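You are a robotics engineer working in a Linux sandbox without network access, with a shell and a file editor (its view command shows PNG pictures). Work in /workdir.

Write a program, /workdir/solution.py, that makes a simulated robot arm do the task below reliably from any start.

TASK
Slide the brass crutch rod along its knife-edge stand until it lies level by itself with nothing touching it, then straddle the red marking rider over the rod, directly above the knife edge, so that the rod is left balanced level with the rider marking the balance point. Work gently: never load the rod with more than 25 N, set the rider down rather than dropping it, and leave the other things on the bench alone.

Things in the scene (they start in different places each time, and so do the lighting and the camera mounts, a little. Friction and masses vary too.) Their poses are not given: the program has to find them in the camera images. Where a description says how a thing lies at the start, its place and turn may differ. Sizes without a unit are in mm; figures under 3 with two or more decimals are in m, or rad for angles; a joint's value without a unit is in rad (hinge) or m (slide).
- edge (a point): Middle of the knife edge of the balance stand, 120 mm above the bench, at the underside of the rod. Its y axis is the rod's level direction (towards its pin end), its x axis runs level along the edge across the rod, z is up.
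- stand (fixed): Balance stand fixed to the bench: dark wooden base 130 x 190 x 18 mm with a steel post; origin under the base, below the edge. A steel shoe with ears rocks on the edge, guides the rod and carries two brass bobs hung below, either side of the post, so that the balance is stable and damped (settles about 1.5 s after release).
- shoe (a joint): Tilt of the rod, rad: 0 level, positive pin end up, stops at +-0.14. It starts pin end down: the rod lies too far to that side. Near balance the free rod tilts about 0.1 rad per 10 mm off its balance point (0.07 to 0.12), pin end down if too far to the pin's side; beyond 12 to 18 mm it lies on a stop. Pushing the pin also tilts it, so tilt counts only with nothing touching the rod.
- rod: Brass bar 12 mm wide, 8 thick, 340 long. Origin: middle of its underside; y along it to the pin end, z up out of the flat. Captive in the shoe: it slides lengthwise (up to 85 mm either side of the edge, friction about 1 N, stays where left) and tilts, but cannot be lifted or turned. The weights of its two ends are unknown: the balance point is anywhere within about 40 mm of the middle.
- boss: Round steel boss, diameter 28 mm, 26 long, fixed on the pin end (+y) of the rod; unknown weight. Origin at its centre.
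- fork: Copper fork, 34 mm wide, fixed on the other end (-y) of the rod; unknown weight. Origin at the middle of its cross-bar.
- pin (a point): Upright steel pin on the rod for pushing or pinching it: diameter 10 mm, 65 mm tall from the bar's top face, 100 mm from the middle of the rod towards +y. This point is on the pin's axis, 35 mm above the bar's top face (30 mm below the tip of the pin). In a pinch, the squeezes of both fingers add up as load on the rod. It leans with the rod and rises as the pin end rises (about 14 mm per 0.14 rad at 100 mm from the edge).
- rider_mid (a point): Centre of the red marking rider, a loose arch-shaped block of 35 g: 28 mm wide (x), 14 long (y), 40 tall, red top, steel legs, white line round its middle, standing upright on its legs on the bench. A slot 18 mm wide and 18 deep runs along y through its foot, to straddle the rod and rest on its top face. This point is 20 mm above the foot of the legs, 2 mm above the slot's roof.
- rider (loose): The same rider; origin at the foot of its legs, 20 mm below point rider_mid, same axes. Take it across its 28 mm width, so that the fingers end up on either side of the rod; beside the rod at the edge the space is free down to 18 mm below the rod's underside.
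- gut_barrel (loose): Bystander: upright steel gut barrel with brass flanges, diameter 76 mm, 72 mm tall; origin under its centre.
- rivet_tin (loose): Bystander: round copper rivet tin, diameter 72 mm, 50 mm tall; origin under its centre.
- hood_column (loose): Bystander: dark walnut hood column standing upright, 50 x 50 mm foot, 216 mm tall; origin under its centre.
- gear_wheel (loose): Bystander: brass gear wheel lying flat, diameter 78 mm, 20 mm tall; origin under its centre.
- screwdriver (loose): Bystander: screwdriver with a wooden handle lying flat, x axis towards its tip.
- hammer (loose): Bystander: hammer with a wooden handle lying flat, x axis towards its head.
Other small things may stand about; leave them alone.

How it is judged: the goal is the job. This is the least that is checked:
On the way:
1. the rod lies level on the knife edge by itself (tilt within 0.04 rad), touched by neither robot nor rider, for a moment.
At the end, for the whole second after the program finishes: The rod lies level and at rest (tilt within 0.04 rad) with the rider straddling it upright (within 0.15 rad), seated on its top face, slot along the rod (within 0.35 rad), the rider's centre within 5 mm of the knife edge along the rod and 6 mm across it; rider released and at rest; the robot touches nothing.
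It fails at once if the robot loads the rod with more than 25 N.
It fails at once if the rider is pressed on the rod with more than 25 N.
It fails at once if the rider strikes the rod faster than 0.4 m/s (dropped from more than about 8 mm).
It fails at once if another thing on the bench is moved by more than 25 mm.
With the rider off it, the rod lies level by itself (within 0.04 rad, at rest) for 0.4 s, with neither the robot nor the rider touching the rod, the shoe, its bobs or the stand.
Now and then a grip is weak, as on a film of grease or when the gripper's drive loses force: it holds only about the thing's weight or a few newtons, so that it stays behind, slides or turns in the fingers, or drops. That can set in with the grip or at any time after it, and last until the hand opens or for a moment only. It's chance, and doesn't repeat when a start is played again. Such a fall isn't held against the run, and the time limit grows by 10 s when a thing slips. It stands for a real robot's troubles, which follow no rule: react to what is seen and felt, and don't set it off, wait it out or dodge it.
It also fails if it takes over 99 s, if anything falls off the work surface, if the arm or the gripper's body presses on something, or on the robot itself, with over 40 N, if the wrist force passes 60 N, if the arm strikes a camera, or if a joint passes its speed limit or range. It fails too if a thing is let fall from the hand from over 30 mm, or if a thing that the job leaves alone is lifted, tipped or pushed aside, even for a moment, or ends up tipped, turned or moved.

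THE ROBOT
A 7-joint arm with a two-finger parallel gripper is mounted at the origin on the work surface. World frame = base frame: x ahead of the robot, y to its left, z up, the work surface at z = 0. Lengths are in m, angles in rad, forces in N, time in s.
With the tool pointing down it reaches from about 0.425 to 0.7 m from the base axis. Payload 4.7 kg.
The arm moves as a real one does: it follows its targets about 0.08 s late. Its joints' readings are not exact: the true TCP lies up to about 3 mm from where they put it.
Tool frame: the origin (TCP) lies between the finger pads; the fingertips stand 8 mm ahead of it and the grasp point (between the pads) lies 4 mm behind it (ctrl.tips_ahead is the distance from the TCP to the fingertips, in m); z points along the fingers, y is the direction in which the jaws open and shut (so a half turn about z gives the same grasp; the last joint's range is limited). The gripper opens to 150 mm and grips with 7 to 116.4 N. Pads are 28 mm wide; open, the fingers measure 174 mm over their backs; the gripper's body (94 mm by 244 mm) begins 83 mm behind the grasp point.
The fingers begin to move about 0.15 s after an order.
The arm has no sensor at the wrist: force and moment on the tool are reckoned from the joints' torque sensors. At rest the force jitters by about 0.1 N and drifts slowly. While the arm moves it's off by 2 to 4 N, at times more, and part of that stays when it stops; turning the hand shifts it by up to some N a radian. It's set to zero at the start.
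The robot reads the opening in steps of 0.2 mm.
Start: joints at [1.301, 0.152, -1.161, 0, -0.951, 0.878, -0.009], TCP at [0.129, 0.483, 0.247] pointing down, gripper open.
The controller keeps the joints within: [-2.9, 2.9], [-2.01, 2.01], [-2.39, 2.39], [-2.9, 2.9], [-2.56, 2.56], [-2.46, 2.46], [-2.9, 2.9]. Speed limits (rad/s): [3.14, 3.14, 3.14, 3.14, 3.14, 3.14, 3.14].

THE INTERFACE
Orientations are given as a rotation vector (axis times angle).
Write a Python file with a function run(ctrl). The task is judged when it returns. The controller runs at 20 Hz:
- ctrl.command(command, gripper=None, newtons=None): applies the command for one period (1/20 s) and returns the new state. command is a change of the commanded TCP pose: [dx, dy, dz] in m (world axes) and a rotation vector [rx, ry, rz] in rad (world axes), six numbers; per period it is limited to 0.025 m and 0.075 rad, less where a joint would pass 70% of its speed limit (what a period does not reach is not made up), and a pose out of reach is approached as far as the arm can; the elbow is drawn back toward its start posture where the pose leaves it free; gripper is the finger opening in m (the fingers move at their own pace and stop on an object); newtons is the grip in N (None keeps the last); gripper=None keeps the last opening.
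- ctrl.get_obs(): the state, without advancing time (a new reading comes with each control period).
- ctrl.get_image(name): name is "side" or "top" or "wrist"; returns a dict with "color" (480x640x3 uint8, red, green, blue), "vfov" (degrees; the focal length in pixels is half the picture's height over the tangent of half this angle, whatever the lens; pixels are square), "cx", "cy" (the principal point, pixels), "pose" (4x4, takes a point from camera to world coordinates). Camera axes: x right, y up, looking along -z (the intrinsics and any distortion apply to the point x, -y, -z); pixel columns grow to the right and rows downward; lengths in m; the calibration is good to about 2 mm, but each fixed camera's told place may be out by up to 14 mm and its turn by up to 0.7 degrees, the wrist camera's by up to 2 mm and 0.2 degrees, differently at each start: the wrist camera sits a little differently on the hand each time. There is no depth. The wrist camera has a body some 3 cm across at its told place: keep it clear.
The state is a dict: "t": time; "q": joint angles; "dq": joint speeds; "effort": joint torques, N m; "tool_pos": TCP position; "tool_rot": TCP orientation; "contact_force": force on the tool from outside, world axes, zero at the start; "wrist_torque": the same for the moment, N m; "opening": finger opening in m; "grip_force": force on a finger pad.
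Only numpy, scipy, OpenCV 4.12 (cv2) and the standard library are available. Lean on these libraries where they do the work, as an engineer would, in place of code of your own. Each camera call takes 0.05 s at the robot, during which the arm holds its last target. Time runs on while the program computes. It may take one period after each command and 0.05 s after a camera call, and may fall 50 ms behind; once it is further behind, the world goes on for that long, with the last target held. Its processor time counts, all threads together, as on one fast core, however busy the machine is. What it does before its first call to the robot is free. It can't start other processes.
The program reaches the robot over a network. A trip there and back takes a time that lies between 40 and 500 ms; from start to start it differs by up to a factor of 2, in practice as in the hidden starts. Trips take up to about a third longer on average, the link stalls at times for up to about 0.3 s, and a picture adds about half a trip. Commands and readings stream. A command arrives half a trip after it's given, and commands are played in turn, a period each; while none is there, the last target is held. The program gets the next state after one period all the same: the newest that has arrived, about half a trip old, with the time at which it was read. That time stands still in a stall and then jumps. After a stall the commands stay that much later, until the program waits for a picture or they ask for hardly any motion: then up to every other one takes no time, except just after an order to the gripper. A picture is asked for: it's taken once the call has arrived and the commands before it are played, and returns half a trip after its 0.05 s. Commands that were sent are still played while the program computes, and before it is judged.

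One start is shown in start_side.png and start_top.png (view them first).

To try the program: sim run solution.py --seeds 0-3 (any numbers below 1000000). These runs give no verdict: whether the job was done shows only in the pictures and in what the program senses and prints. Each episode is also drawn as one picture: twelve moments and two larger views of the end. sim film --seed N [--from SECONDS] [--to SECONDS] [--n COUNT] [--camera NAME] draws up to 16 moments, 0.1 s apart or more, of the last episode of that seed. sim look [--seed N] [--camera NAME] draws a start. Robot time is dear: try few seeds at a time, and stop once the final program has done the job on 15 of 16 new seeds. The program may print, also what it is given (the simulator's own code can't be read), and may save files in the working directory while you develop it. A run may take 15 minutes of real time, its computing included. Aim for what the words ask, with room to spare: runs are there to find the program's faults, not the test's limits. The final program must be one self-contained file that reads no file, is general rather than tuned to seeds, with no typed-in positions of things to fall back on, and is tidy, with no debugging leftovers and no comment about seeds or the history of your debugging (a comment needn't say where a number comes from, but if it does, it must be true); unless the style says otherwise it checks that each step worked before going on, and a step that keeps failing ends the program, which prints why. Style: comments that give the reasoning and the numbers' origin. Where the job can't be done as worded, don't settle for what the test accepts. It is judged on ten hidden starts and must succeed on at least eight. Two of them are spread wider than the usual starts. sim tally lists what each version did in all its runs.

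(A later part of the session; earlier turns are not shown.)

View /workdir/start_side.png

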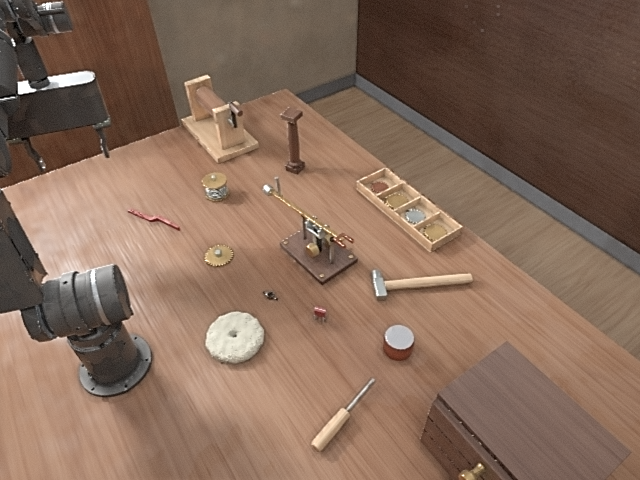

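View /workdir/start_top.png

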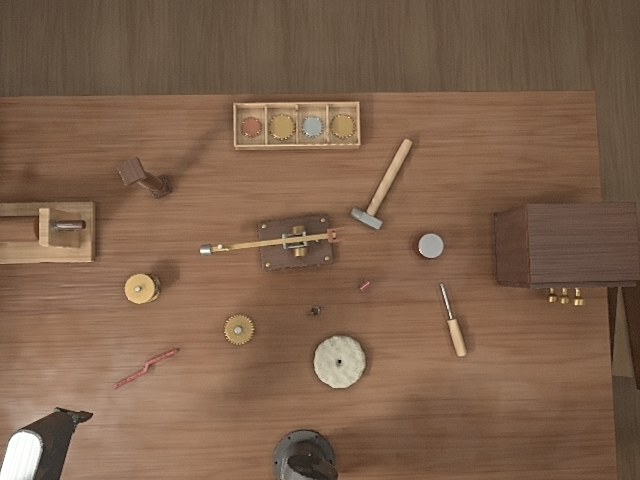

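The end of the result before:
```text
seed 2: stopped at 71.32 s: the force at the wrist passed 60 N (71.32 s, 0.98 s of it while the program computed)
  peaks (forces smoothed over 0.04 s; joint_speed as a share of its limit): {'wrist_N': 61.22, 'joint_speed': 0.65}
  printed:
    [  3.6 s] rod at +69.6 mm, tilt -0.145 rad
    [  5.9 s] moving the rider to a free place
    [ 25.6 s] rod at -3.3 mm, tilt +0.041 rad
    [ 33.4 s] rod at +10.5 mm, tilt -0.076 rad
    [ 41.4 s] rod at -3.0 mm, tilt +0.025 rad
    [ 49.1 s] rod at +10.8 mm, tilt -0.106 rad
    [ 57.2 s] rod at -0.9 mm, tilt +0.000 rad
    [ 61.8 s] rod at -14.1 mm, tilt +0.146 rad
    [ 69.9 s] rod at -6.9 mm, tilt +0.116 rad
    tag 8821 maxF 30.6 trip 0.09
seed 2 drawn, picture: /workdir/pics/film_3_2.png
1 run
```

```bash
cd /workdir; cat > show.py <<'E'
import pickle,cv2,numpy as np,sys
log,sh=pickle.load(open(f'd/{sys.argv[1]}.pkl','rb'))
idx=[int(a) for a in sys.argv[2:]] or range(2,len(sh))
I=[]
for i in idx:
    a=sh[i][1]['color'][:360,:,::-1].copy();cv2.putText(a,f"{i} t={sh[i][2]['t']:.1f}",(5,20),0,.6,(255,255,255),2);I.append(a)
while len(I)%3:I.append(I[0]*0)
cv2.imwrite('m.png',np.vstack([np.hstack(I[i:i+3]) for i in range(0,len(I),3)]))
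E
cat > tr.py <<'E'
import pickle,numpy as np,sys
np.set_printoptions(precision=1,suppress=True,linewidth=170,floatmode='fixed')
log,sh=pickle.load(open(f'd/{sys.argv[1]}.pkl','rb'))
a,b,k=float(sys.argv[2]),float(sys.argv[3]),int(sys.argv[4])
for c,o in [l for l in log if a<=l[1]['t']<=b][::k]:print('%.2f'%o['t'],(c[:3]+[.129,.483,.247])*1e3,o['tool_pos']*1e3,o['contact_force'],'%.1f %.1f'%(o['opening']*1e3,o['grip_force']),o['q'])
E
python3 show.py 8821; python3 tr.py 8821 57 72 3
```

View /workdir/m.png

View /workdir/pics/film_3_2.png

```text
57.02 [500.3  77.4 265.2] [499.9  77.5 262.5] [-1.9 -1.6 -1.1] 34.0 0.0 [ 0.1  0.2 -1.1 -0.0 -0.9  0.9  0.5]
57.42 [500.3  77.2 265.5] [500.0  78.9 263.9] [-1.8 -2.1 -1.1] 34.0 0.0 [ 0.1  0.2 -1.1 -0.0 -0.9  0.9  0.5]
57.58 [502.4  76.7 264.7] [500.2  78.8 264.3] [-2.1 -1.2 -1.4] 34.0 0.0 [ 0.1  0.2 -1.1 -0.0 -0.9  0.9  0.5]
57.73 [518.0  73.8 256.8] [498.5  78.0 267.2] [-6.4  0.0  1.4] 34.0 0.0 [ 0.1  0.2 -1.1  0.0 -0.9  1.0  0.5]
57.87 [542.0  69.2 244.8] [512.5  75.7 261.7] [-4.2  0.3  1.2] 34.0 0.0 [ 0.1  0.3 -1.0  0.0 -0.9  1.0  0.4]
58.02 [557.6  66.3 236.8] [542.5  70.6 246.9] [-0.7 -0.2  0.2] 34.0 0.0 [ 0.1  0.5 -0.8  0.1 -0.9  1.2  0.4]
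58.17 [559.8  65.9 235.8] [558.9  60.8 235.1] [ 1.0 -1.4 -2.2] 34.0 0.0 [ 0.0  0.6 -0.6  0.1 -0.8  1.3  0.4]
58.33 [559.8  65.9 235.8] [561.1  58.7 235.0] [-1.3 -1.9 -1.1] 34.0 0.0 [ 0.0  0.7 -0.6  0.1 -0.8  1.4  0.4]
58.48 [559.8  65.9 235.8] [560.7  63.0 235.7] [-2.1 -2.3 -0.5] 34.0 0.0 [ 0.0  0.7 -0.6  0.1 -0.8  1.4  0.4]
58.81 [558.9  66.4 235.1] [560.7  66.4 236.1] [-2.2 -1.7 -1.1] 34.0 0.0 [ 0.0  0.7 -0.6  0.1 -0.8  1.4  0.4]
58.96 [556.6  67.4 234.7] [560.2  66.8 235.4] [-1.2 -1.1  0.1] 34.0 0.0 [ 0.0  0.7 -0.6  0.1 -0.8  1.4  0.4]
59.11 [541.7  72.4 234.7] [557.0  67.1 231.6] [ 2.0 -0.1 -2.2] 34.0 0.0 [ 0.0  0.7 -0.6  0.1 -0.8  1.4  0.4]
59.26 [510.6  82.8 234.7] [544.4  68.9 231.0] [ 1.4 -0.7  0.6] 34.0 0.0 [ 0.0  0.5 -0.8  0.1 -0.9  1.2  0.4]
59.41 [472.8  95.5 234.7] [514.3  80.4 233.9] [ 1.9 -3.4 -0.7] 34.0 0.0 [ 0.1  0.3 -1.0  0.1 -0.9  1.0  0.5]
59.55 [441.9 105.8 234.7] [476.6  98.0 236.0] [-0.2 -2.7  0.3] 34.0 0.0 [ 0.2  0.1 -1.3 -0.0 -0.9  0.8  0.5]
59.71 [427.2 110.7 234.7] [437.1 112.3 235.4] [-4.0 -2.3  0.2] 34.0 0.0 [ 0.4 -0.2 -1.5 -0.1 -1.0  0.7  0.7]
59.86 [425.6 111.3 234.7] [420.8 117.5 234.5] [-4.4 -0.6  0.7] 34.0 0.0 [ 0.4 -0.3 -1.6 -0.2 -1.0  0.6  0.7]
60.01 [425.6 111.3 234.7] [422.1 115.6 234.3] [-3.4 -1.0 -1.9] 34.0 0.0 [ 0.5 -0.3 -1.6 -0.2 -1.0  0.6  0.8]
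60.16 [425.6 111.3 234.7] [423.9 114.2 234.7] [-4.1 -0.1 -0.5] 34.0 0.0 [ 0.5 -0.3 -1.6 -0.2 -1.0  0.6  0.8]
60.49 [426.7 110.2 234.7] [425.1 112.0 234.6] [-2.3  0.1 -0.2] 34.0 0.0 [ 0.5 -0.3 -1.6 -0.2 -1.0  0.6  0.8]
60.64 [429.2 108.5 235.5] [426.1 110.4 234.7] [-2.3 -0.1 -0.1] 34.0 0.0 [ 0.5 -0.3 -1.6 -0.2 -1.0  0.6  0.8]
60.79 [442.8  99.7 241.3] [427.5 105.9 231.9] [-4.5 -1.0 -1.8] 34.0 0.0 [ 0.4 -0.3 -1.6 -0.2 -1.0  0.6  0.7]
60.94 [466.8  84.4 251.7] [438.2  97.1 235.8] [-3.9  2.6 -2.4] 34.0 0.0 [ 0.4 -0.2 -1.5 -0.2 -1.0  0.6  0.7]
61.09 [488.2  70.7 261.0] [462.4  82.3 246.1] [-2.2 -0.6 -0.7] 34.0 0.0 [ 0.2 -0.0 -1.4 -0.1 -1.0  0.7  0.6]
61.24 [496.7  65.3 264.6] [486.1  64.6 254.6] [-1.7 -0.4 -0.6] 34.0 0.0 [ 0.1  0.1 -1.2 -0.0 -1.0  0.9  0.5]
61.39 [496.9  65.2 264.7] [498.7  54.3 258.2] [-1.2 -3.3 -0.7] 34.0 0.0 [ 0.1  0.2 -1.1 -0.0 -1.0  0.9  0.5]
61.54 [496.9  65.2 264.7] [496.9  61.6 261.3] [-3.3 -1.8 -0.1] 34.0 0.0 [ 0.1  0.2 -1.1 -0.0 -0.9  0.9  0.4]
61.96 [496.9  65.2 264.7] [496.7  66.2 263.7] [-2.3 -1.6 -0.5] 34.0 0.0 [ 0.1  0.2 -1.1 -0.0 -0.9  0.9  0.4]
62.10 [501.0  66.9 263.4] [496.7  66.3 263.9] [-1.9 -1.1 -0.6] 34.0 0.0 [ 0.1  0.2 -1.1 -0.0 -0.9  0.9  0.4]
62.26 [519.8  74.2 255.9] [497.4  66.7 264.5] [-6.3 -1.1 -0.7] 34.0 0.0 [ 0.1  0.2 -1.1 -0.0 -0.9  0.9  0.4]
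62.41 [546.3  84.3 244.9] [517.4  71.4 256.8] [-3.1 -2.5  0.7] 34.0 0.0 [ 0.1  0.2 -1.1 -0.0 -0.9  0.9  0.5]
62.56 [565.1  91.5 237.0] [543.8  79.6 245.0] [-3.7 -0.0  0.7] 34.0 0.0 [ 0.1  0.3 -1.0 -0.0 -0.9  1.0  0.5]
62.71 [569.4  93.1 227.0] [567.0  87.8 235.9] [ 0.7 -1.9 -0.5] 34.0 0.0 [ 0.1  0.4 -1.0 -0.0 -0.9  1.0  0.5]
62.86 [569.4  93.1 201.7] [570.2  90.8 229.8] [-2.1 -1.8  0.3] 34.0 0.0 [ 0.2  0.4 -1.0 -0.0 -0.9  1.0  0.5]
63.01 [569.4  93.1 170.4] [570.7  92.1 205.0] [-2.0 -0.4  0.4] 34.0 0.0 [ 0.2  0.4 -1.0 -0.0 -0.9  0.9  0.5]
63.16 [569.4  93.1 150.2] [572.4  93.3 175.2] [-0.2  1.1 -1.9] 34.0 0.4 [ 0.2  0.4 -1.1 -0.0 -0.8  0.8  0.5]
63.31 [569.4  93.1 146.4] [571.8  95.2 154.6] [ 2.2 -0.3 -0.5] 34.0 0.5 [ 0.2  0.4 -1.1 -0.0 -0.8  0.8  0.5]
63.46 [569.9  94.7 146.4] [570.2  95.7 148.1] [-1.2 -1.0  3.4] 34.0 0.4 [ 0.2  0.4 -1.1 -0.0 -0.8  0.8  0.5]
63.61 [572.3 101.8 146.4] [569.6  95.6 146.8] [-1.5 -1.9  1.5] 34.0 0.0 [ 0.2  0.4 -1.1 -0.0 -0.8  0.8  0.5]
63.76 [575.8 112.2 146.4] [569.7  96.6 142.1] [-1.4 -1.6  3.1] 34.0 2.3 [ 0.2  0.4 -1.1 -0.0 -0.8  0.8  0.5]
63.91 [578.5 120.2 146.4] [573.1 106.9 143.3] [-3.5  2.6 -0.1] 34.0 0.0 [ 0.2  0.4 -1.1 -0.0 -0.8  0.8  0.5]
64.06 [579.3 122.5 146.4] [576.9 121.7 144.7] [-3.0  0.6 -0.2] 34.0 0.0 [ 0.2  0.4 -1.1 -0.0 -0.8  0.8  0.5]
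64.21 [579.3 122.5 146.4] [578.6 127.3 145.3] [-2.3 -0.9  0.1] 34.0 0.0 [ 0.2  0.4 -1.1 -0.0 -0.8  0.8  0.5]
64.36 [579.1 122.0 146.4] [579.1 124.5 145.8] [-2.1 -0.2 -1.3] 34.0 0.0 [ 0.2  0.4 -1.1 -0.0 -0.8  0.8  0.5]
64.51 [576.1 113.0 146.4] [579.4 123.3 145.8] [-0.2 -1.5 -0.8] 34.0 0.0 [ 0.2  0.4 -1.1 -0.0 -0.8  0.8  0.5]
64.66 [575.4 111.1 150.0] [579.8 117.8 146.8] [-1.0 -0.9 -0.6] 34.0 0.0 [ 0.2  0.4 -1.1 -0.0 -0.8  0.8  0.5]
64.81 [575.4 111.1 170.0] [577.1 105.1 148.4] [-0.4 -1.7 -0.7] 34.0 0.0 [ 0.2  0.4 -1.1 -0.0 -0.8  0.8  0.5]
64.96 [575.4 111.1 201.2] [572.0 108.1 163.3] [-2.3  3.6 -3.0] 34.0 0.0 [ 0.2  0.4 -1.1  0.0 -0.8  0.9  0.5]
65.11 [575.4 111.1 226.7] [573.1 110.8 195.9] [-2.0 -2.1 -1.8] 34.0 0.0 [ 0.2  0.4 -1.0 -0.0 -0.8  0.9  0.5]
65.26 [574.5 108.2 235.3] [573.7 111.9 224.1] [-1.8 -1.0 -0.2] 34.0 0.0 [ 0.2  0.4 -0.9 -0.0 -0.8  1.0  0.5]
65.41 [568.5  90.4 235.4] [572.2 112.3 237.8] [-3.2  2.8  0.9] 34.0 0.0 [ 0.2  0.4 -0.9  0.0 -0.9  1.0  0.5]
65.56 [560.3  66.1 235.4] [567.7  96.3 237.5] [-2.4  0.3 -0.2] 34.0 0.0 [ 0.1  0.5 -0.8  0.0 -0.9  1.1  0.5]
65.70 [556.1  53.5 235.4] [562.3  71.5 235.7] [-1.0  0.3  0.3] 34.0 0.0 [ 0.1  0.6 -0.7  0.1 -0.9  1.2  0.4]
65.86 [555.8  52.8 235.4] [557.3  45.3 233.4] [-0.5 -0.8 -1.2] 34.0 0.0 [-0.0  0.6 -0.6  0.1 -0.9  1.3  0.4]
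66.00 [555.8  52.8 235.4] [556.1  49.1 235.5] [-0.0 -2.0 -1.0] 34.0 0.0 [-0.0  0.7 -0.6  0.1 -0.8  1.3  0.4]
66.16 [555.8  52.8 235.4] [556.2  50.7 236.0] [-0.7 -2.0 -0.6] 34.0 0.0 [ 0.0  0.7 -0.6  0.1 -0.8  1.3  0.4]
66.30 [555.8  52.8 235.4] [556.4  51.9 235.8] [-0.8 -1.6 -0.9] 34.0 0.0 [ 0.0  0.7 -0.6  0.1 -0.8  1.3  0.4]
66.46 [555.8  52.8 235.4] [556.8  52.6 236.0] [-2.2 -2.8  0.7] 34.0 0.0 [ 0.0  0.7 -0.6  0.1 -0.8  1.4  0.4]
66.80 [554.7  53.6 234.6] [556.7  52.9 235.7] [-1.3 -1.3 -0.2] 34.0 0.0 [ 0.0  0.7 -0.6  0.1 -0.8  1.4  0.4]
66.95 [552.3  54.7 234.2] [555.0  53.5 233.5] [-1.8 -0.1  0.4] 34.0 0.0 [ 0.0  0.7 -0.6  0.1 -0.8  1.4  0.4]
67.10 [537.3  59.7 234.2] [552.0  54.7 229.7] [ 2.3 -0.8 -2.0] 34.0 0.0 [ 0.0  0.6 -0.6  0.1 -0.8  1.3  0.4]
67.25 [506.2  70.2 234.2] [539.1  59.3 229.2] [ 2.9 -1.9 -0.6] 34.0 0.0 [ 0.0  0.5 -0.8  0.1 -0.9  1.2  0.4]
67.40 [468.5  82.9 234.2] [509.0  70.3 232.0] [ 0.8 -3.4 -0.2] 34.0 0.0 [ 0.1  0.3 -1.0  0.0 -0.9  1.0  0.4]
67.55 [437.6  93.3 234.2] [468.9  88.7 234.2] [ 0.3 -1.0 -0.6] 34.0 0.0 [ 0.2  0.0 -1.3 -0.0 -0.9  0.8  0.5]
67.70 [422.9  98.2 234.2] [432.0 101.7 233.5] [-2.5 -1.6  1.1] 34.0 0.0 [ 0.3 -0.2 -1.5 -0.1 -1.0  0.7  0.6]
67.85 [421.3  98.8 234.2] [415.7 106.8 232.6] [-2.7 -0.1 -0.8] 34.0 0.0 [ 0.4 -0.3 -1.6 -0.2 -1.0  0.6  0.7]
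68.00 [421.3  98.8 234.2] [417.2 104.5 232.9] [-1.3 -0.9 -1.7] 34.0 0.0 [ 0.4 -0.3 -1.6 -0.2 -1.0  0.6  0.7]
68.15 [421.3  98.8 234.2] [419.1 102.5 233.3] [-2.0 -1.2 -0.8] 34.0 0.0 [ 0.4 -0.3 -1.6 -0.2 -1.0  0.6  0.7]
68.49 [422.6  97.9 235.0] [420.9  99.2 233.7] [-1.0 -0.1 -1.2] 34.0 0.0 [ 0.4 -0.3 -1.6 -0.2 -1.0  0.6  0.7]
68.64 [425.2  96.3 236.3] [421.9  97.9 234.0] [-2.2  0.9 -0.4] 34.0 0.0 [ 0.4 -0.3 -1.6 -0.2 -1.0  0.6  0.7]
68.79 [438.8  87.6 242.2] [423.5  93.7 233.6] [-3.4  0.0 -0.9] 34.0 0.0 [ 0.4 -0.3 -1.6 -0.2 -1.0  0.6  0.7]
68.94 [462.8  72.2 252.6] [434.4  85.2 238.2] [-4.1  0.4 -2.1] 34.0 0.0 [ 0.3 -0.2 -1.6 -0.2 -1.0  0.6  0.6]
69.09 [484.2  58.5 261.8] [458.7  70.3 248.7] [-1.8 -0.1 -0.4] 34.0 0.0 [ 0.2 -0.1 -1.4 -0.1 -1.0  0.7  0.5]
69.24 [492.7  53.1 265.5] [482.2  52.6 257.3] [-1.8  0.3 -0.4] 34.0 0.0 [ 0.1  0.1 -1.2 -0.0 -1.0  0.8  0.5]
69.39 [492.9  52.9 265.6] [494.8  42.2 260.9] [-1.9 -2.7  0.7] 34.0 0.0 [ 0.1  0.1 -1.1 -0.0 -1.0  0.9  0.4]
69.54 [492.9  52.9 265.6] [493.0  49.6 263.3] [-1.6 -1.8 -1.7] 34.0 0.0 [ 0.1  0.1 -1.1 -0.0 -1.0  0.9  0.4]
70.00 [492.9  52.9 265.6] [492.7  54.1 264.9] [-1.9 -3.3  0.0] 34.0 0.0 [ 0.1  0.1 -1.1 -0.0 -1.0  0.9  0.4]
70.15 [496.5  55.3 264.2] [492.7  54.1 265.0] [-2.1 -2.6 -0.2] 34.0 0.0 [ 0.1  0.1 -1.1 -0.0 -1.0  0.9  0.4]
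70.30 [513.7  65.9 257.7] [492.9  54.8 264.3] [-7.0 -2.9  1.1] 34.0 0.0 [ 0.1  0.2 -1.1 -0.0 -1.0  0.9  0.4]
70.45 [540.3  82.2 247.7] [511.8  60.0 257.9] [-5.1 -1.5 -0.0] 34.0 0.0 [ 0.1  0.2 -1.1 -0.0 -0.9  0.9  0.4]
70.60 [562.9  96.0 239.2] [538.1  75.1 247.3] [-1.1 -1.0  0.0] 34.0 0.0 [ 0.1  0.3 -1.0 -0.0 -0.9  0.9  0.5]
70.75 [571.9 101.5 232.5] [563.9  91.8 237.5] [ 0.5 -1.1 -2.2] 34.0 0.0 [ 0.2  0.3 -1.0 -0.0 -0.9  1.0  0.5]
70.90 [572.2 101.7 213.1] [572.1 102.4 231.4] [-2.3  1.7  0.5] 34.0 0.0 [ 0.2  0.4 -0.9  0.0 -0.9  1.0  0.5]
71.05 [572.2 101.7 182.1] [573.5 101.2 217.2] [-2.0 -0.9  2.6] 34.0 0.0 [ 0.2  0.4 -1.0 -0.0 -0.8  0.9  0.5]
71.20 [572.2 101.7 156.0] [575.0 101.8 187.2] [-1.6  0.8  4.3] 34.0 0.0 [ 0.2  0.4 -1.0  0.0 -0.8  0.9  0.5]
```

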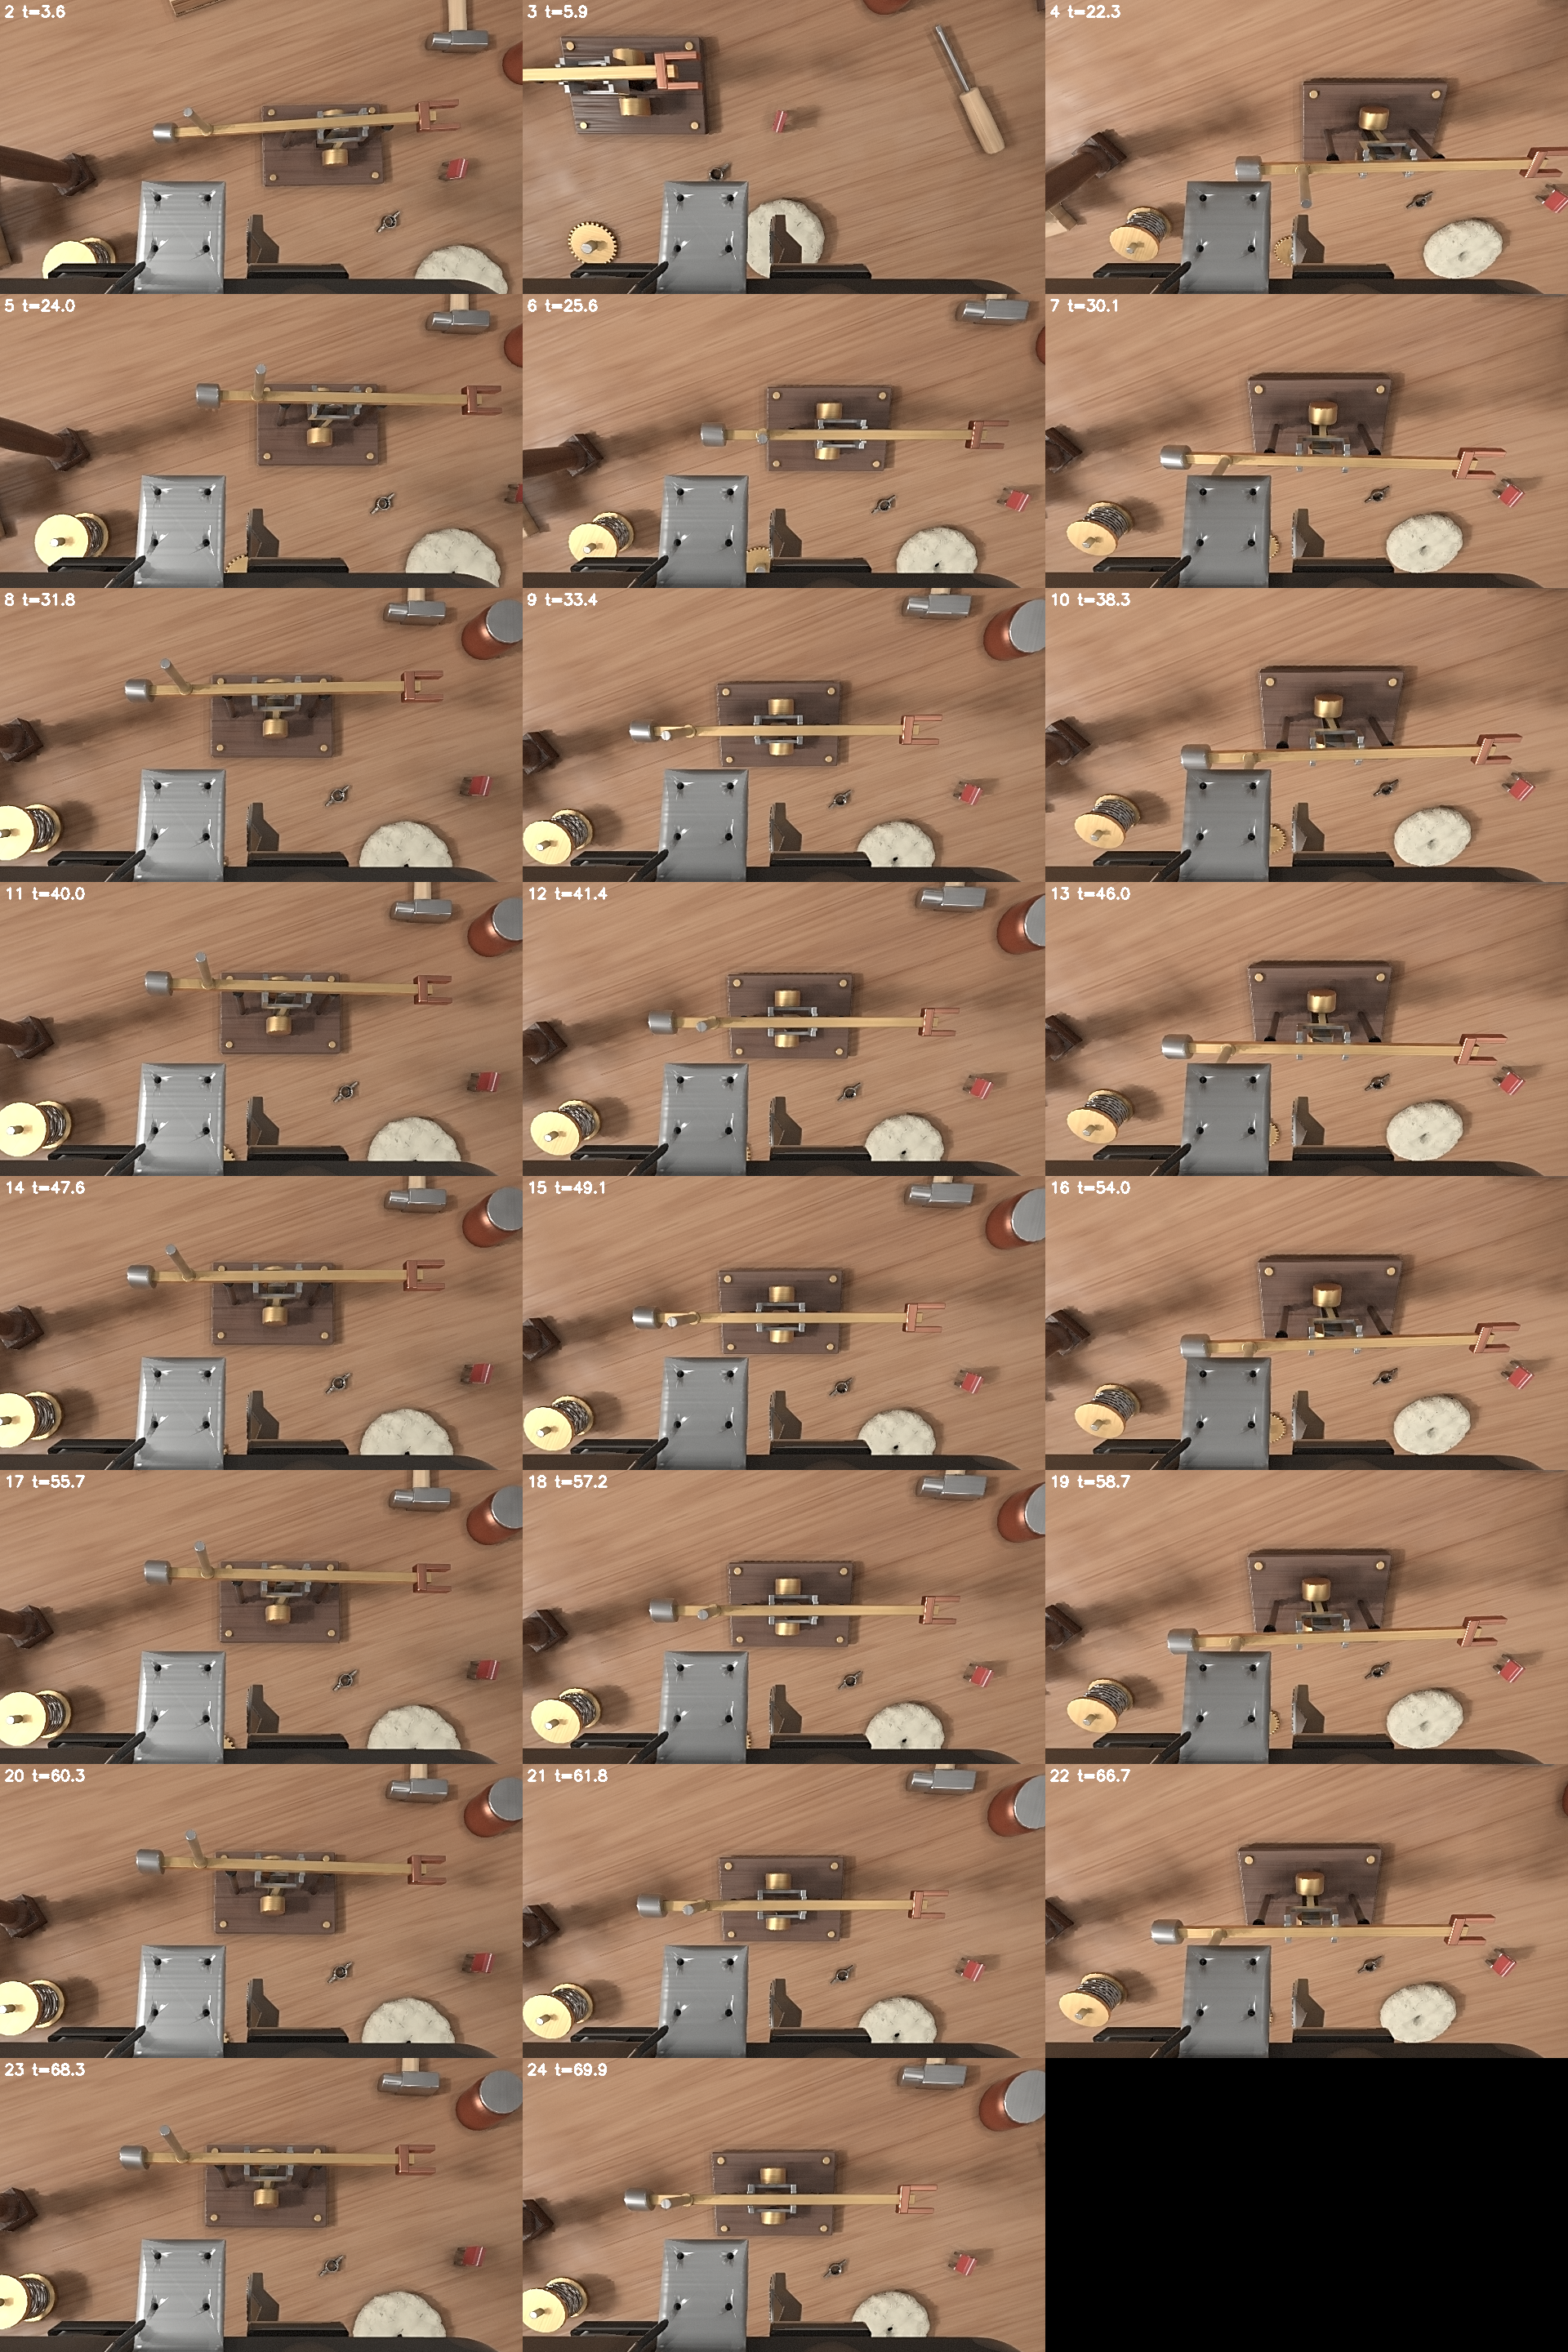

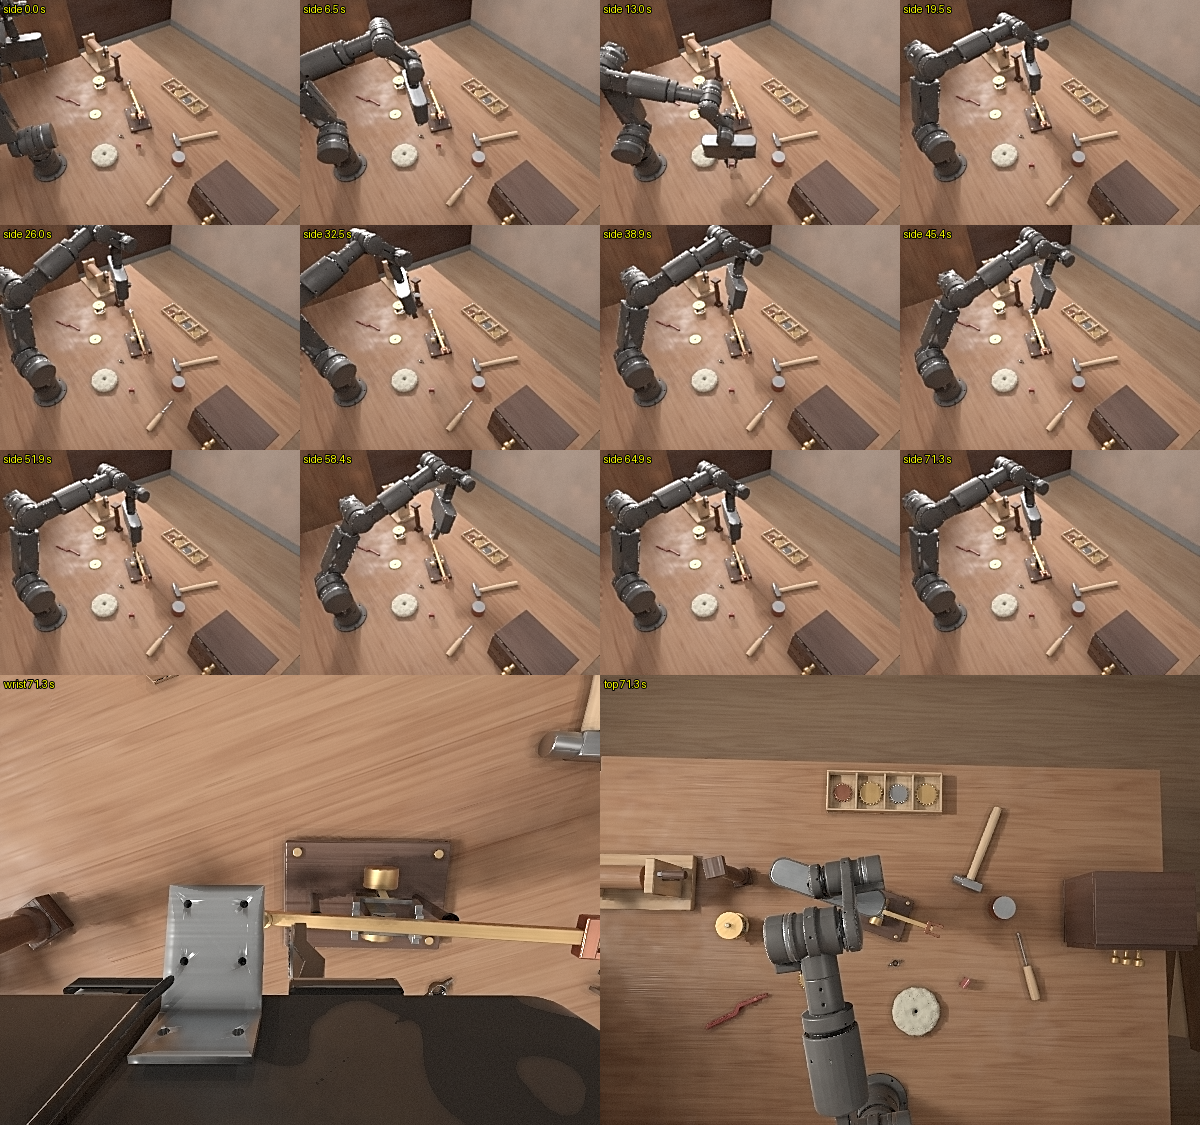

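```bash
cd /workdir; cat > t3.py <<'E'
exec(open('solution.py').read())
import pickle
np.set_printoptions(precision=4,suppress=True,linewidth=150)
log,sh=pickle.load(open('d/8821.pkl','rb'))
st=find_stand(View(sh[0][1]))
for k in [2,4,5,7,8,10,11,13,14,16,17,19,20,22,23]:
    v=View(sh[k][1]);s=fit_stand(v,st,.04,2)
    print(k,s[:3,3],round(heading(s),4),np.array(fit_rod(v,s)))
from scipy import signal
C=np.array([c[:3] for c,o in log])+[.129,.483,.247];P=np.array([o['tool_pos'] for c,o in log]);t=np.array([o['t'] for c,o in log])
m=(t>18)&(t<70);C=C[m];P=P[m];t=t[m]
tt=np.arange(t[0],t[-1],.01)
for ax in range(3):
    c=np.interp(tt,t,C[:,ax]);p=np.interp(tt,t,P[:,ax])
    def res(x):
        d,w,z,k=x;u=np.interp(tt-d,tt,c)-c[0]
        b,a=signal.bilinear([k*2*z*w,w*w],[1,2*z*w,w*w],100)
        return (signal.lfilter(b,a,u)+c[0]-p)[200:]
    r=least_squares(res,[.2,8,.6,.9]);print(ax,r.x,r.fun.std(),res([r.x[0],200,1,1]).std())
E
python3 t3.py; python3 tr.py 8821 9 16.5 2
```

```text
2 [ 0.5436  0.0191 -0.0002] -0.3242 [ 0.0696 -0.145 ]
4 [0.5446 0.0199 0.001 ] -0.3224 [-0.0036  0.043 ]
5 [ 0.5437  0.0192 -0.    ] -0.3238 [-0.0033  0.045 ]
7 [0.5445 0.0202 0.0009] -0.3235 [ 0.0078 -0.052 ]
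8 [ 0.5436  0.0193 -0.0003] -0.3239 [ 0.0084 -0.05  ]
10 [0.5445 0.0201 0.0008] -0.323 [-0.0057  0.061 ]
11 [ 0.5436  0.0193 -0.0002] -0.3238 [-0.0051  0.061 ]
13 [0.5444 0.0202 0.0008] -0.323 [ 0.0045 -0.028 ]
14 [ 0.5437  0.0193 -0.0003] -0.3234 [ 0.0054 -0.026 ]
16 [0.5445 0.0202 0.0007] -0.3228 [-0.0057  0.059 ]
17 [ 0.5436  0.0193 -0.0004] -0.3247 [-0.0054  0.061 ]
19 [0.5445 0.0202 0.0008] -0.3229 [-0.0057  0.06  ]
20 [ 0.5437  0.0193 -0.0005] -0.3244 [-0.0054  0.063 ]
22 [0.5445 0.0203 0.0007] -0.3223 [0.0006 0.007 ]
23 [ 0.5436  0.0194 -0.0006] -0.324 [0.0015 0.005 ]
0 [ 0.1437 10.6564  1.0665  0.9697] 0.001736264472169527 0.002666383976820666
1 [ 0.1757 10.0687  0.7343  1.2215] 0.003028004172872927 0.003760913875076087
2 [ 0.1    12.3542  0.8045  0.3082] 0.002459478116786931 0.005939739582480566
9.02 [ 435.9 -155.3   39.0] [ 437.3 -155.6   53.1] [-1.4 -2.0  2.3] 42.1 0.0 [-0.4  0.1 -1.6  0.0 -0.9  0.5 -1.3]
9.12 [ 435.9 -155.3   31.7] [ 436.4 -155.3   44.1] [ 0.1 -1.2  1.8] 42.1 0.0 [-0.4  0.1 -1.7  0.0 -0.8  0.5 -1.3]
9.22 [ 435.9 -155.3   28.7] [ 435.7 -155.1   34.9] [ 0.0 -1.5  0.3] 42.1 0.0 [-0.4  0.1 -1.7  0.0 -0.8  0.5 -1.3]
9.32 [ 435.9 -155.3   28.6] [ 435.4 -155.0   29.2] [-1.1 -1.0  0.3] 42.1 0.0 [-0.4  0.1 -1.7  0.0 -0.8  0.5 -1.3]
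9.42 [ 435.9 -155.3   28.6] [ 435.7 -155.1   27.9] [-1.0 -0.9  1.2] 42.1 0.0 [-0.4  0.1 -1.7  0.0 -0.8  0.5 -1.3]
9.52 [ 435.9 -155.3   28.6] [ 436.1 -155.2   28.0] [-1.1 -1.6  1.5] 42.1 0.0 [-0.4  0.1 -1.7  0.0 -0.8  0.5 -1.3]
9.62 [ 435.9 -155.3   28.6] [ 436.3 -155.3   28.1] [-1.3 -1.1  1.8] 41.7 0.0 [-0.4  0.1 -1.7  0.0 -0.8  0.5 -1.3]
9.72 [ 435.9 -155.3   28.6] [ 436.4 -155.4   28.1] [-0.2 -1.1  2.6] 27.9 6.6 [-0.4  0.1 -1.7  0.0 -0.8  0.5 -1.3]
9.82 [ 435.9 -155.3   28.6] [ 436.5 -155.4   28.1] [-1.3 -0.7  1.4] 27.9 8.0 [-0.4  0.1 -1.7  0.0 -0.8  0.5 -1.3]
9.92 [ 435.9 -155.3   28.8] [ 436.6 -155.4   28.0] [-1.0 -1.0  3.4] 27.9 8.0 [-0.4  0.1 -1.7  0.0 -0.8  0.5 -1.3]
10.02 [ 435.9 -155.3   33.5] [ 436.6 -155.4   28.0] [-1.0 -1.0  3.6] 27.9 8.0 [-0.4  0.1 -1.7  0.0 -0.8  0.5 -1.3]
10.12 [ 435.9 -155.3   46.3] [ 436.5 -155.4   28.0] [-0.4 -1.2  3.2] 27.9 8.0 [-0.4  0.1 -1.7  0.0 -0.8  0.5 -1.3]
10.22 [ 435.9 -155.3   64.9] [ 431.1 -153.4   31.3] [ 0.3 -1.4 -4.5] 27.9 8.0 [-0.4  0.1 -1.7  0.0 -0.8  0.5 -1.3]
10.32 [ 435.9 -155.3   83.8] [ 428.9 -152.5   47.8] [-1.2 -0.5 -3.5] 27.9 8.0 [-0.4  0.1 -1.7  0.0 -0.8  0.5 -1.3]
10.42 [ 435.9 -155.3   97.5] [ 435.5 -155.0   70.4] [ 0.5 -1.4 -1.3] 27.9 8.0 [-0.4  0.1 -1.6  0.0 -0.9  0.5 -1.3]
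10.52 [ 434.4 -156.7  103.1] [ 438.1 -156.0   89.5] [-0.2 -0.5  1.5] 27.9 8.0 [-0.4  0.1 -1.6  0.0 -0.9  0.6 -1.3]
10.62 [ 427.7 -162.7  103.6] [ 437.2 -155.8  100.2] [ 0.7 -0.4 -0.6] 27.9 8.0 [-0.4  0.1 -1.6  0.0 -0.9  0.6 -1.3]
10.72 [ 415.0 -174.1  103.6] [ 434.3 -155.7  103.5] [ 1.5  0.3 -3.2] 27.9 8.0 [-0.4  0.1 -1.6  0.0 -0.9  0.6 -1.3]
10.82 [ 397.6 -189.7  103.6] [ 427.9 -165.0  107.1] [ 1.4 -4.1 -0.2] 27.9 8.0 [-0.4  0.1 -1.6  0.0 -0.9  0.6 -1.3]
10.92 [ 378.7 -206.6  103.6] [ 411.1 -178.1  106.4] [ 2.0  2.0 -1.3] 27.9 8.0 [-0.4  0.0 -1.6  0.0 -0.9  0.6 -1.4]
11.02 [ 361.7 -221.9  103.6] [ 392.8 -195.3  106.7] [ 0.5 -0.5  0.3] 27.9 8.0 [-0.5  0.0 -1.6  0.0 -0.9  0.6 -1.4]
11.12 [ 349.4 -232.8  103.6] [ 374.1 -212.4  106.7] [-0.5  0.4 -0.3] 27.9 8.0 [-0.5 -0.0 -1.7  0.0 -0.9  0.6 -1.5]
11.22 [ 343.3 -238.3  103.2] [ 356.7 -228.8  106.8] [0.5 0.5 0.2] 27.9 8.0 [-0.6 -0.0 -1.7  0.0 -0.9  0.6 -1.5]
11.32 [ 342.1 -239.4   97.7] [ 343.5 -240.7  106.8] [-2.0 -4.6  0.8] 27.9 8.0 [-0.6 -0.0 -1.7 -0.0 -0.9  0.6 -1.6]
11.42 [ 342.1 -239.4   84.4] [ 340.6 -240.4  103.7] [-0.7 -2.3  2.1] 27.9 8.0 [-0.6 -0.0 -1.7 -0.0 -0.9  0.6 -1.6]
11.52 [ 342.1 -239.4   66.7] [ 340.6 -239.0   95.5] [-0.3  0.9  1.9] 27.9 8.0 [-0.6 -0.0 -1.7  0.0 -0.9  0.6 -1.6]
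11.62 [ 342.1 -239.4   50.9] [ 342.1 -239.9   79.0] [-0.2 -0.8  1.1] 27.9 8.0 [-0.6 -0.0 -1.7  0.0 -0.9  0.5 -1.6]
11.72 [ 342.1 -239.4   42.2] [ 341.3 -239.3   60.2] [ 0.8 -0.1 -0.3] 27.9 8.0 [-0.6 -0.0 -1.8  0.0 -0.9  0.5 -1.6]
11.82 [ 342.1 -239.4   40.6] [ 340.8 -238.9   46.2] [-0.5 -1.1 -1.0] 27.9 8.0 [-0.6  0.0 -1.8  0.0 -0.9  0.5 -1.6]
11.92 [ 342.1 -239.4   39.3] [ 341.0 -239.1   40.5] [-0.1 -1.8  0.4] 27.9 8.0 [-0.6  0.0 -1.8  0.0 -0.9  0.5 -1.6]
12.02 [ 342.1 -239.4   35.8] [ 342.1 -239.8   40.1] [ 0.1 -1.7  1.0] 27.9 8.0 [-0.6  0.0 -1.8  0.0 -0.9  0.5 -1.6]
12.12 [ 342.1 -239.4   34.6] [ 342.5 -239.8   37.8] [-0.5 -0.8 -0.9] 27.9 8.0 [-0.6  0.0 -1.8  0.0 -0.9  0.5 -1.6]
12.22 [ 342.1 -239.4   33.9] [ 341.8 -239.1   34.6] [ 0.3 -1.6  0.1] 27.9 8.0 [-0.6  0.0 -1.8  0.0 -0.9  0.5 -1.6]
12.32 [ 342.1 -239.4   33.3] [ 342.1 -239.2   33.9] [ 0.4 -1.7  0.4] 27.9 8.0 [-0.6  0.0 -1.8  0.0 -0.9  0.5 -1.6]
12.42 [ 342.1 -239.4   32.7] [ 342.2 -239.2   33.3] [ 0.3 -1.9  0.6] 27.9 8.0 [-0.6  0.0 -1.8  0.0 -0.9  0.5 -1.6]
12.52 [ 342.1 -239.4   32.1] [ 342.2 -239.2   32.6] [ 0.8 -1.6  0.1] 27.9 8.0 [-0.6  0.0 -1.8  0.0 -0.9  0.5 -1.6]
12.62 [ 342.1 -239.4   31.5] [ 342.2 -239.2   32.0] [-0.5 -1.8  0.3] 27.9 8.0 [-0.6  0.0 -1.8  0.0 -0.9  0.5 -1.6]
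12.72 [ 342.1 -239.4   30.9] [ 342.1 -239.2   31.4] [-0.3 -2.0  1.0] 27.9 8.0 [-0.6  0.0 -1.8  0.0 -0.9  0.5 -1.6]
12.82 [ 342.1 -239.4   30.3] [ 342.1 -239.1   30.7] [-1.0 -1.7  1.1] 27.9 8.0 [-0.6  0.0 -1.8  0.0 -0.9  0.5 -1.6]
12.92 [ 342.1 -239.4   29.6] [ 342.1 -239.1   30.1] [-0.9 -2.1  1.1] 27.9 8.0 [-0.6  0.0 -1.8  0.0 -0.9  0.5 -1.6]
13.02 [ 342.1 -239.4   29.0] [ 342.1 -239.1   29.5] [-0.6 -1.3  0.4] 27.9 8.0 [-0.6  0.0 -1.8  0.0 -0.9  0.5 -1.6]
13.12 [ 342.1 -239.4   28.4] [ 342.1 -239.1   28.9] [-0.4 -1.7  0.6] 27.9 8.0 [-0.6  0.0 -1.8  0.0 -0.9  0.5 -1.6]
13.22 [ 342.1 -239.4   27.8] [ 342.1 -239.2   28.3] [-0.9 -1.6  0.7] 27.9 8.0 [-0.6  0.0 -1.8  0.0 -0.9  0.5 -1.6]
13.32 [ 342.1 -239.4   27.2] [ 342.2 -239.2   28.0] [-0.7 -1.2  3.7] 27.9 8.0 [-0.6  0.0 -1.8  0.0 -0.9  0.5 -1.6]
13.41 [ 342.2 -238.6   28.6] [ 342.2 -239.2   28.0] [-1.4 -1.3  8.8] 27.9 8.0 [-0.6  0.0 -1.8  0.0 -0.9  0.5 -1.6]
13.52 [ 342.2 -238.6   28.6] [ 342.2 -239.2   28.0] [-2.5 -1.8  9.8] 27.9 8.0 [-0.6  0.0 -1.8  0.0 -0.9  0.5 -1.6]
13.62 [ 342.2 -238.6   28.6] [ 342.2 -239.2   27.9] [-1.1 -1.0  3.0] 28.2 0.0 [-0.6  0.0 -1.8  0.0 -0.9  0.5 -1.6]
13.72 [ 342.2 -238.6   28.6] [ 342.0 -238.9   27.3] [-0.3 -1.3  0.4] 39.3 0.0 [-0.6  0.0 -1.8  0.0 -0.9  0.5 -1.6]
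13.82 [ 342.2 -238.6   29.7] [ 341.7 -238.5   27.1] [ 0.6 -1.4 -0.6] 41.7 0.0 [-0.6  0.0 -1.8  0.0 -0.9  0.5 -1.6]
13.92 [ 342.2 -238.6   36.2] [ 341.9 -238.4   27.2] [ 1.3 -1.6 -0.9] 41.9 0.0 [-0.6  0.0 -1.8  0.0 -0.9  0.5 -1.6]
14.02 [ 342.2 -238.7   50.8] [ 341.9 -238.3   27.9] [-0.2 -2.5 -2.6] 42.1 0.0 [-0.6  0.0 -1.8  0.0 -0.9  0.5 -1.6]
14.12 [ 342.2 -238.8   73.5] [ 340.2 -237.0   35.8] [-0.5 -0.3 -4.9] 42.1 0.0 [-0.6  0.0 -1.8  0.0 -0.9  0.5 -1.6]
14.22 [ 342.2 -238.9  102.5] [ 338.8 -236.0   55.7] [-0.3 -0.2 -3.9] 42.1 0.0 [-0.6 -0.0 -1.8  0.0 -0.9  0.5 -1.6]
14.32 [ 342.2 -239.0  134.9] [ 339.9 -236.8   82.2] [ 0.6 -0.2 -2.1] 42.1 0.0 [-0.6 -0.0 -1.7  0.0 -0.9  0.5 -1.6]
14.42 [ 342.1 -239.1  166.9] [ 340.4 -237.1  113.1] [ 0.3 -1.3 -3.3] 42.1 0.0 [-0.6 -0.1 -1.7  0.0 -0.9  0.6 -1.6]
14.52 [ 342.1 -239.3  195.0] [ 340.9 -237.5  146.0] [-0.2  0.1 -1.1] 42.1 0.0 [-0.6 -0.1 -1.6  0.0 -1.0  0.6 -1.6]
14.62 [ 342.1 -239.3  216.4] [ 341.4 -237.9  177.0] [-0.4 -1.2 -0.8] 42.1 0.0 [-0.6 -0.1 -1.5  0.0 -1.0  0.7 -1.6]
14.72 [ 342.1 -239.4  229.6] [ 341.7 -238.1  202.8] [ 0.9 -0.4 -0.3] 42.1 0.0 [-0.6 -0.1 -1.5  0.0 -1.0  0.7 -1.6]
14.82 [ 342.1 -239.4  234.9] [ 341.8 -238.2  221.1] [-0.3 -2.4  0.2] 42.1 0.0 [-0.6 -0.1 -1.4  0.0 -1.0  0.8 -1.6]
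14.92 [ 342.1 -239.4  235.6] [ 341.9 -238.2  231.5] [-1.0 -1.1  0.0] 42.1 0.0 [-0.6 -0.1 -1.4  0.0 -1.0  0.8 -1.6]
15.01 [ 342.1 -239.3  235.6] [ 341.9 -238.2  235.0] [-1.1 -0.1 -0.0] 42.1 0.0 [-0.6 -0.1 -1.4  0.0 -1.0  0.8 -1.6]
15.12 [ 342.9 -238.0  235.6] [ 341.7 -238.1  235.4] [-1.8  0.1 -1.3] 42.1 0.0 [-0.6 -0.1 -1.4  0.0 -1.0  0.8 -1.6]
15.22 [ 345.8 -233.2  235.6] [ 341.7 -238.1  235.7] [-1.5 -0.1 -1.2] 37.2 0.0 [-0.6 -0.1 -1.4  0.0 -1.0  0.8 -1.6]
15.32 [ 351.6 -223.7  235.6] [ 342.9 -236.2  235.5] [-1.4 -1.1  0.4] 34.4 0.0 [-0.6 -0.1 -1.4  0.0 -1.0  0.8 -1.6]
15.42 [ 360.7 -208.7  235.6] [ 346.9 -229.6  235.5] [-1.2 -2.5  0.2] 34.0 0.0 [-0.6 -0.1 -1.4  0.0 -1.0  0.8 -1.5]
15.52 [ 373.2 -188.0  235.6] [ 354.0 -218.0  235.3] [-2.0 -2.9 -0.1] 34.0 0.0 [-0.6 -0.1 -1.4  0.0 -1.0  0.8 -1.4]
15.62 [ 389.0 -161.9  235.6] [ 364.2 -200.5  235.3] [-1.5 -4.3  0.2] 34.0 0.0 [-0.5 -0.1 -1.4  0.0 -1.0  0.8 -1.3]
15.72 [ 407.7 -131.1  235.6] [ 377.8 -177.5  235.2] [-2.2 -3.3 -1.7] 34.0 0.0 [-0.5 -0.1 -1.4  0.0 -1.0  0.8 -1.2]
15.82 [428.7 -96.4 235.6] [ 394.1 -149.3  234.9] [-3.3 -1.2  0.4] 34.0 0.0 [-0.4 -0.1 -1.4  0.0 -1.0  0.8 -1.1]
15.92 [451.2 -59.3 235.6] [ 413.6 -117.1  234.9] [-2.2 -2.4  0.5] 34.0 0.0 [-0.3 -0.0 -1.4  0.0 -1.0  0.8 -0.9]
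16.02 [474.4 -20.9 235.6] [435.3 -81.7 235.0] [-1.5 -2.6 -0.3] 34.0 0.0 [-0.2 -0.0 -1.3  0.0 -1.0  0.8 -0.7]
16.12 [497.5  17.2 235.6] [458.2 -44.2 234.9] [-1.0 -2.7 -0.6] 34.0 0.0 [-0.1  0.0 -1.3  0.0 -1.0  0.8 -0.5]
16.21 [519.6  53.6 235.6] [479.6  -9.3 234.8] [-1.2 -2.2 -0.1] 34.0 0.0 [-0.0  0.1 -1.2  0.0 -1.0  0.8 -0.3]
16.32 [539.9  87.1 235.6] [504.3  31.3 234.6] [-1.3 -2.1 -0.3] 34.0 0.0 [ 0.1  0.2 -1.2  0.0 -0.9  0.9 -0.1]
16.42 [557.7 116.5 235.6] [525.9  67.4 234.4] [ 0.3 -1.4 -0.8] 34.0 0.0 [ 0.1  0.2 -1.1  0.0 -0.9  0.9  0.1]
```

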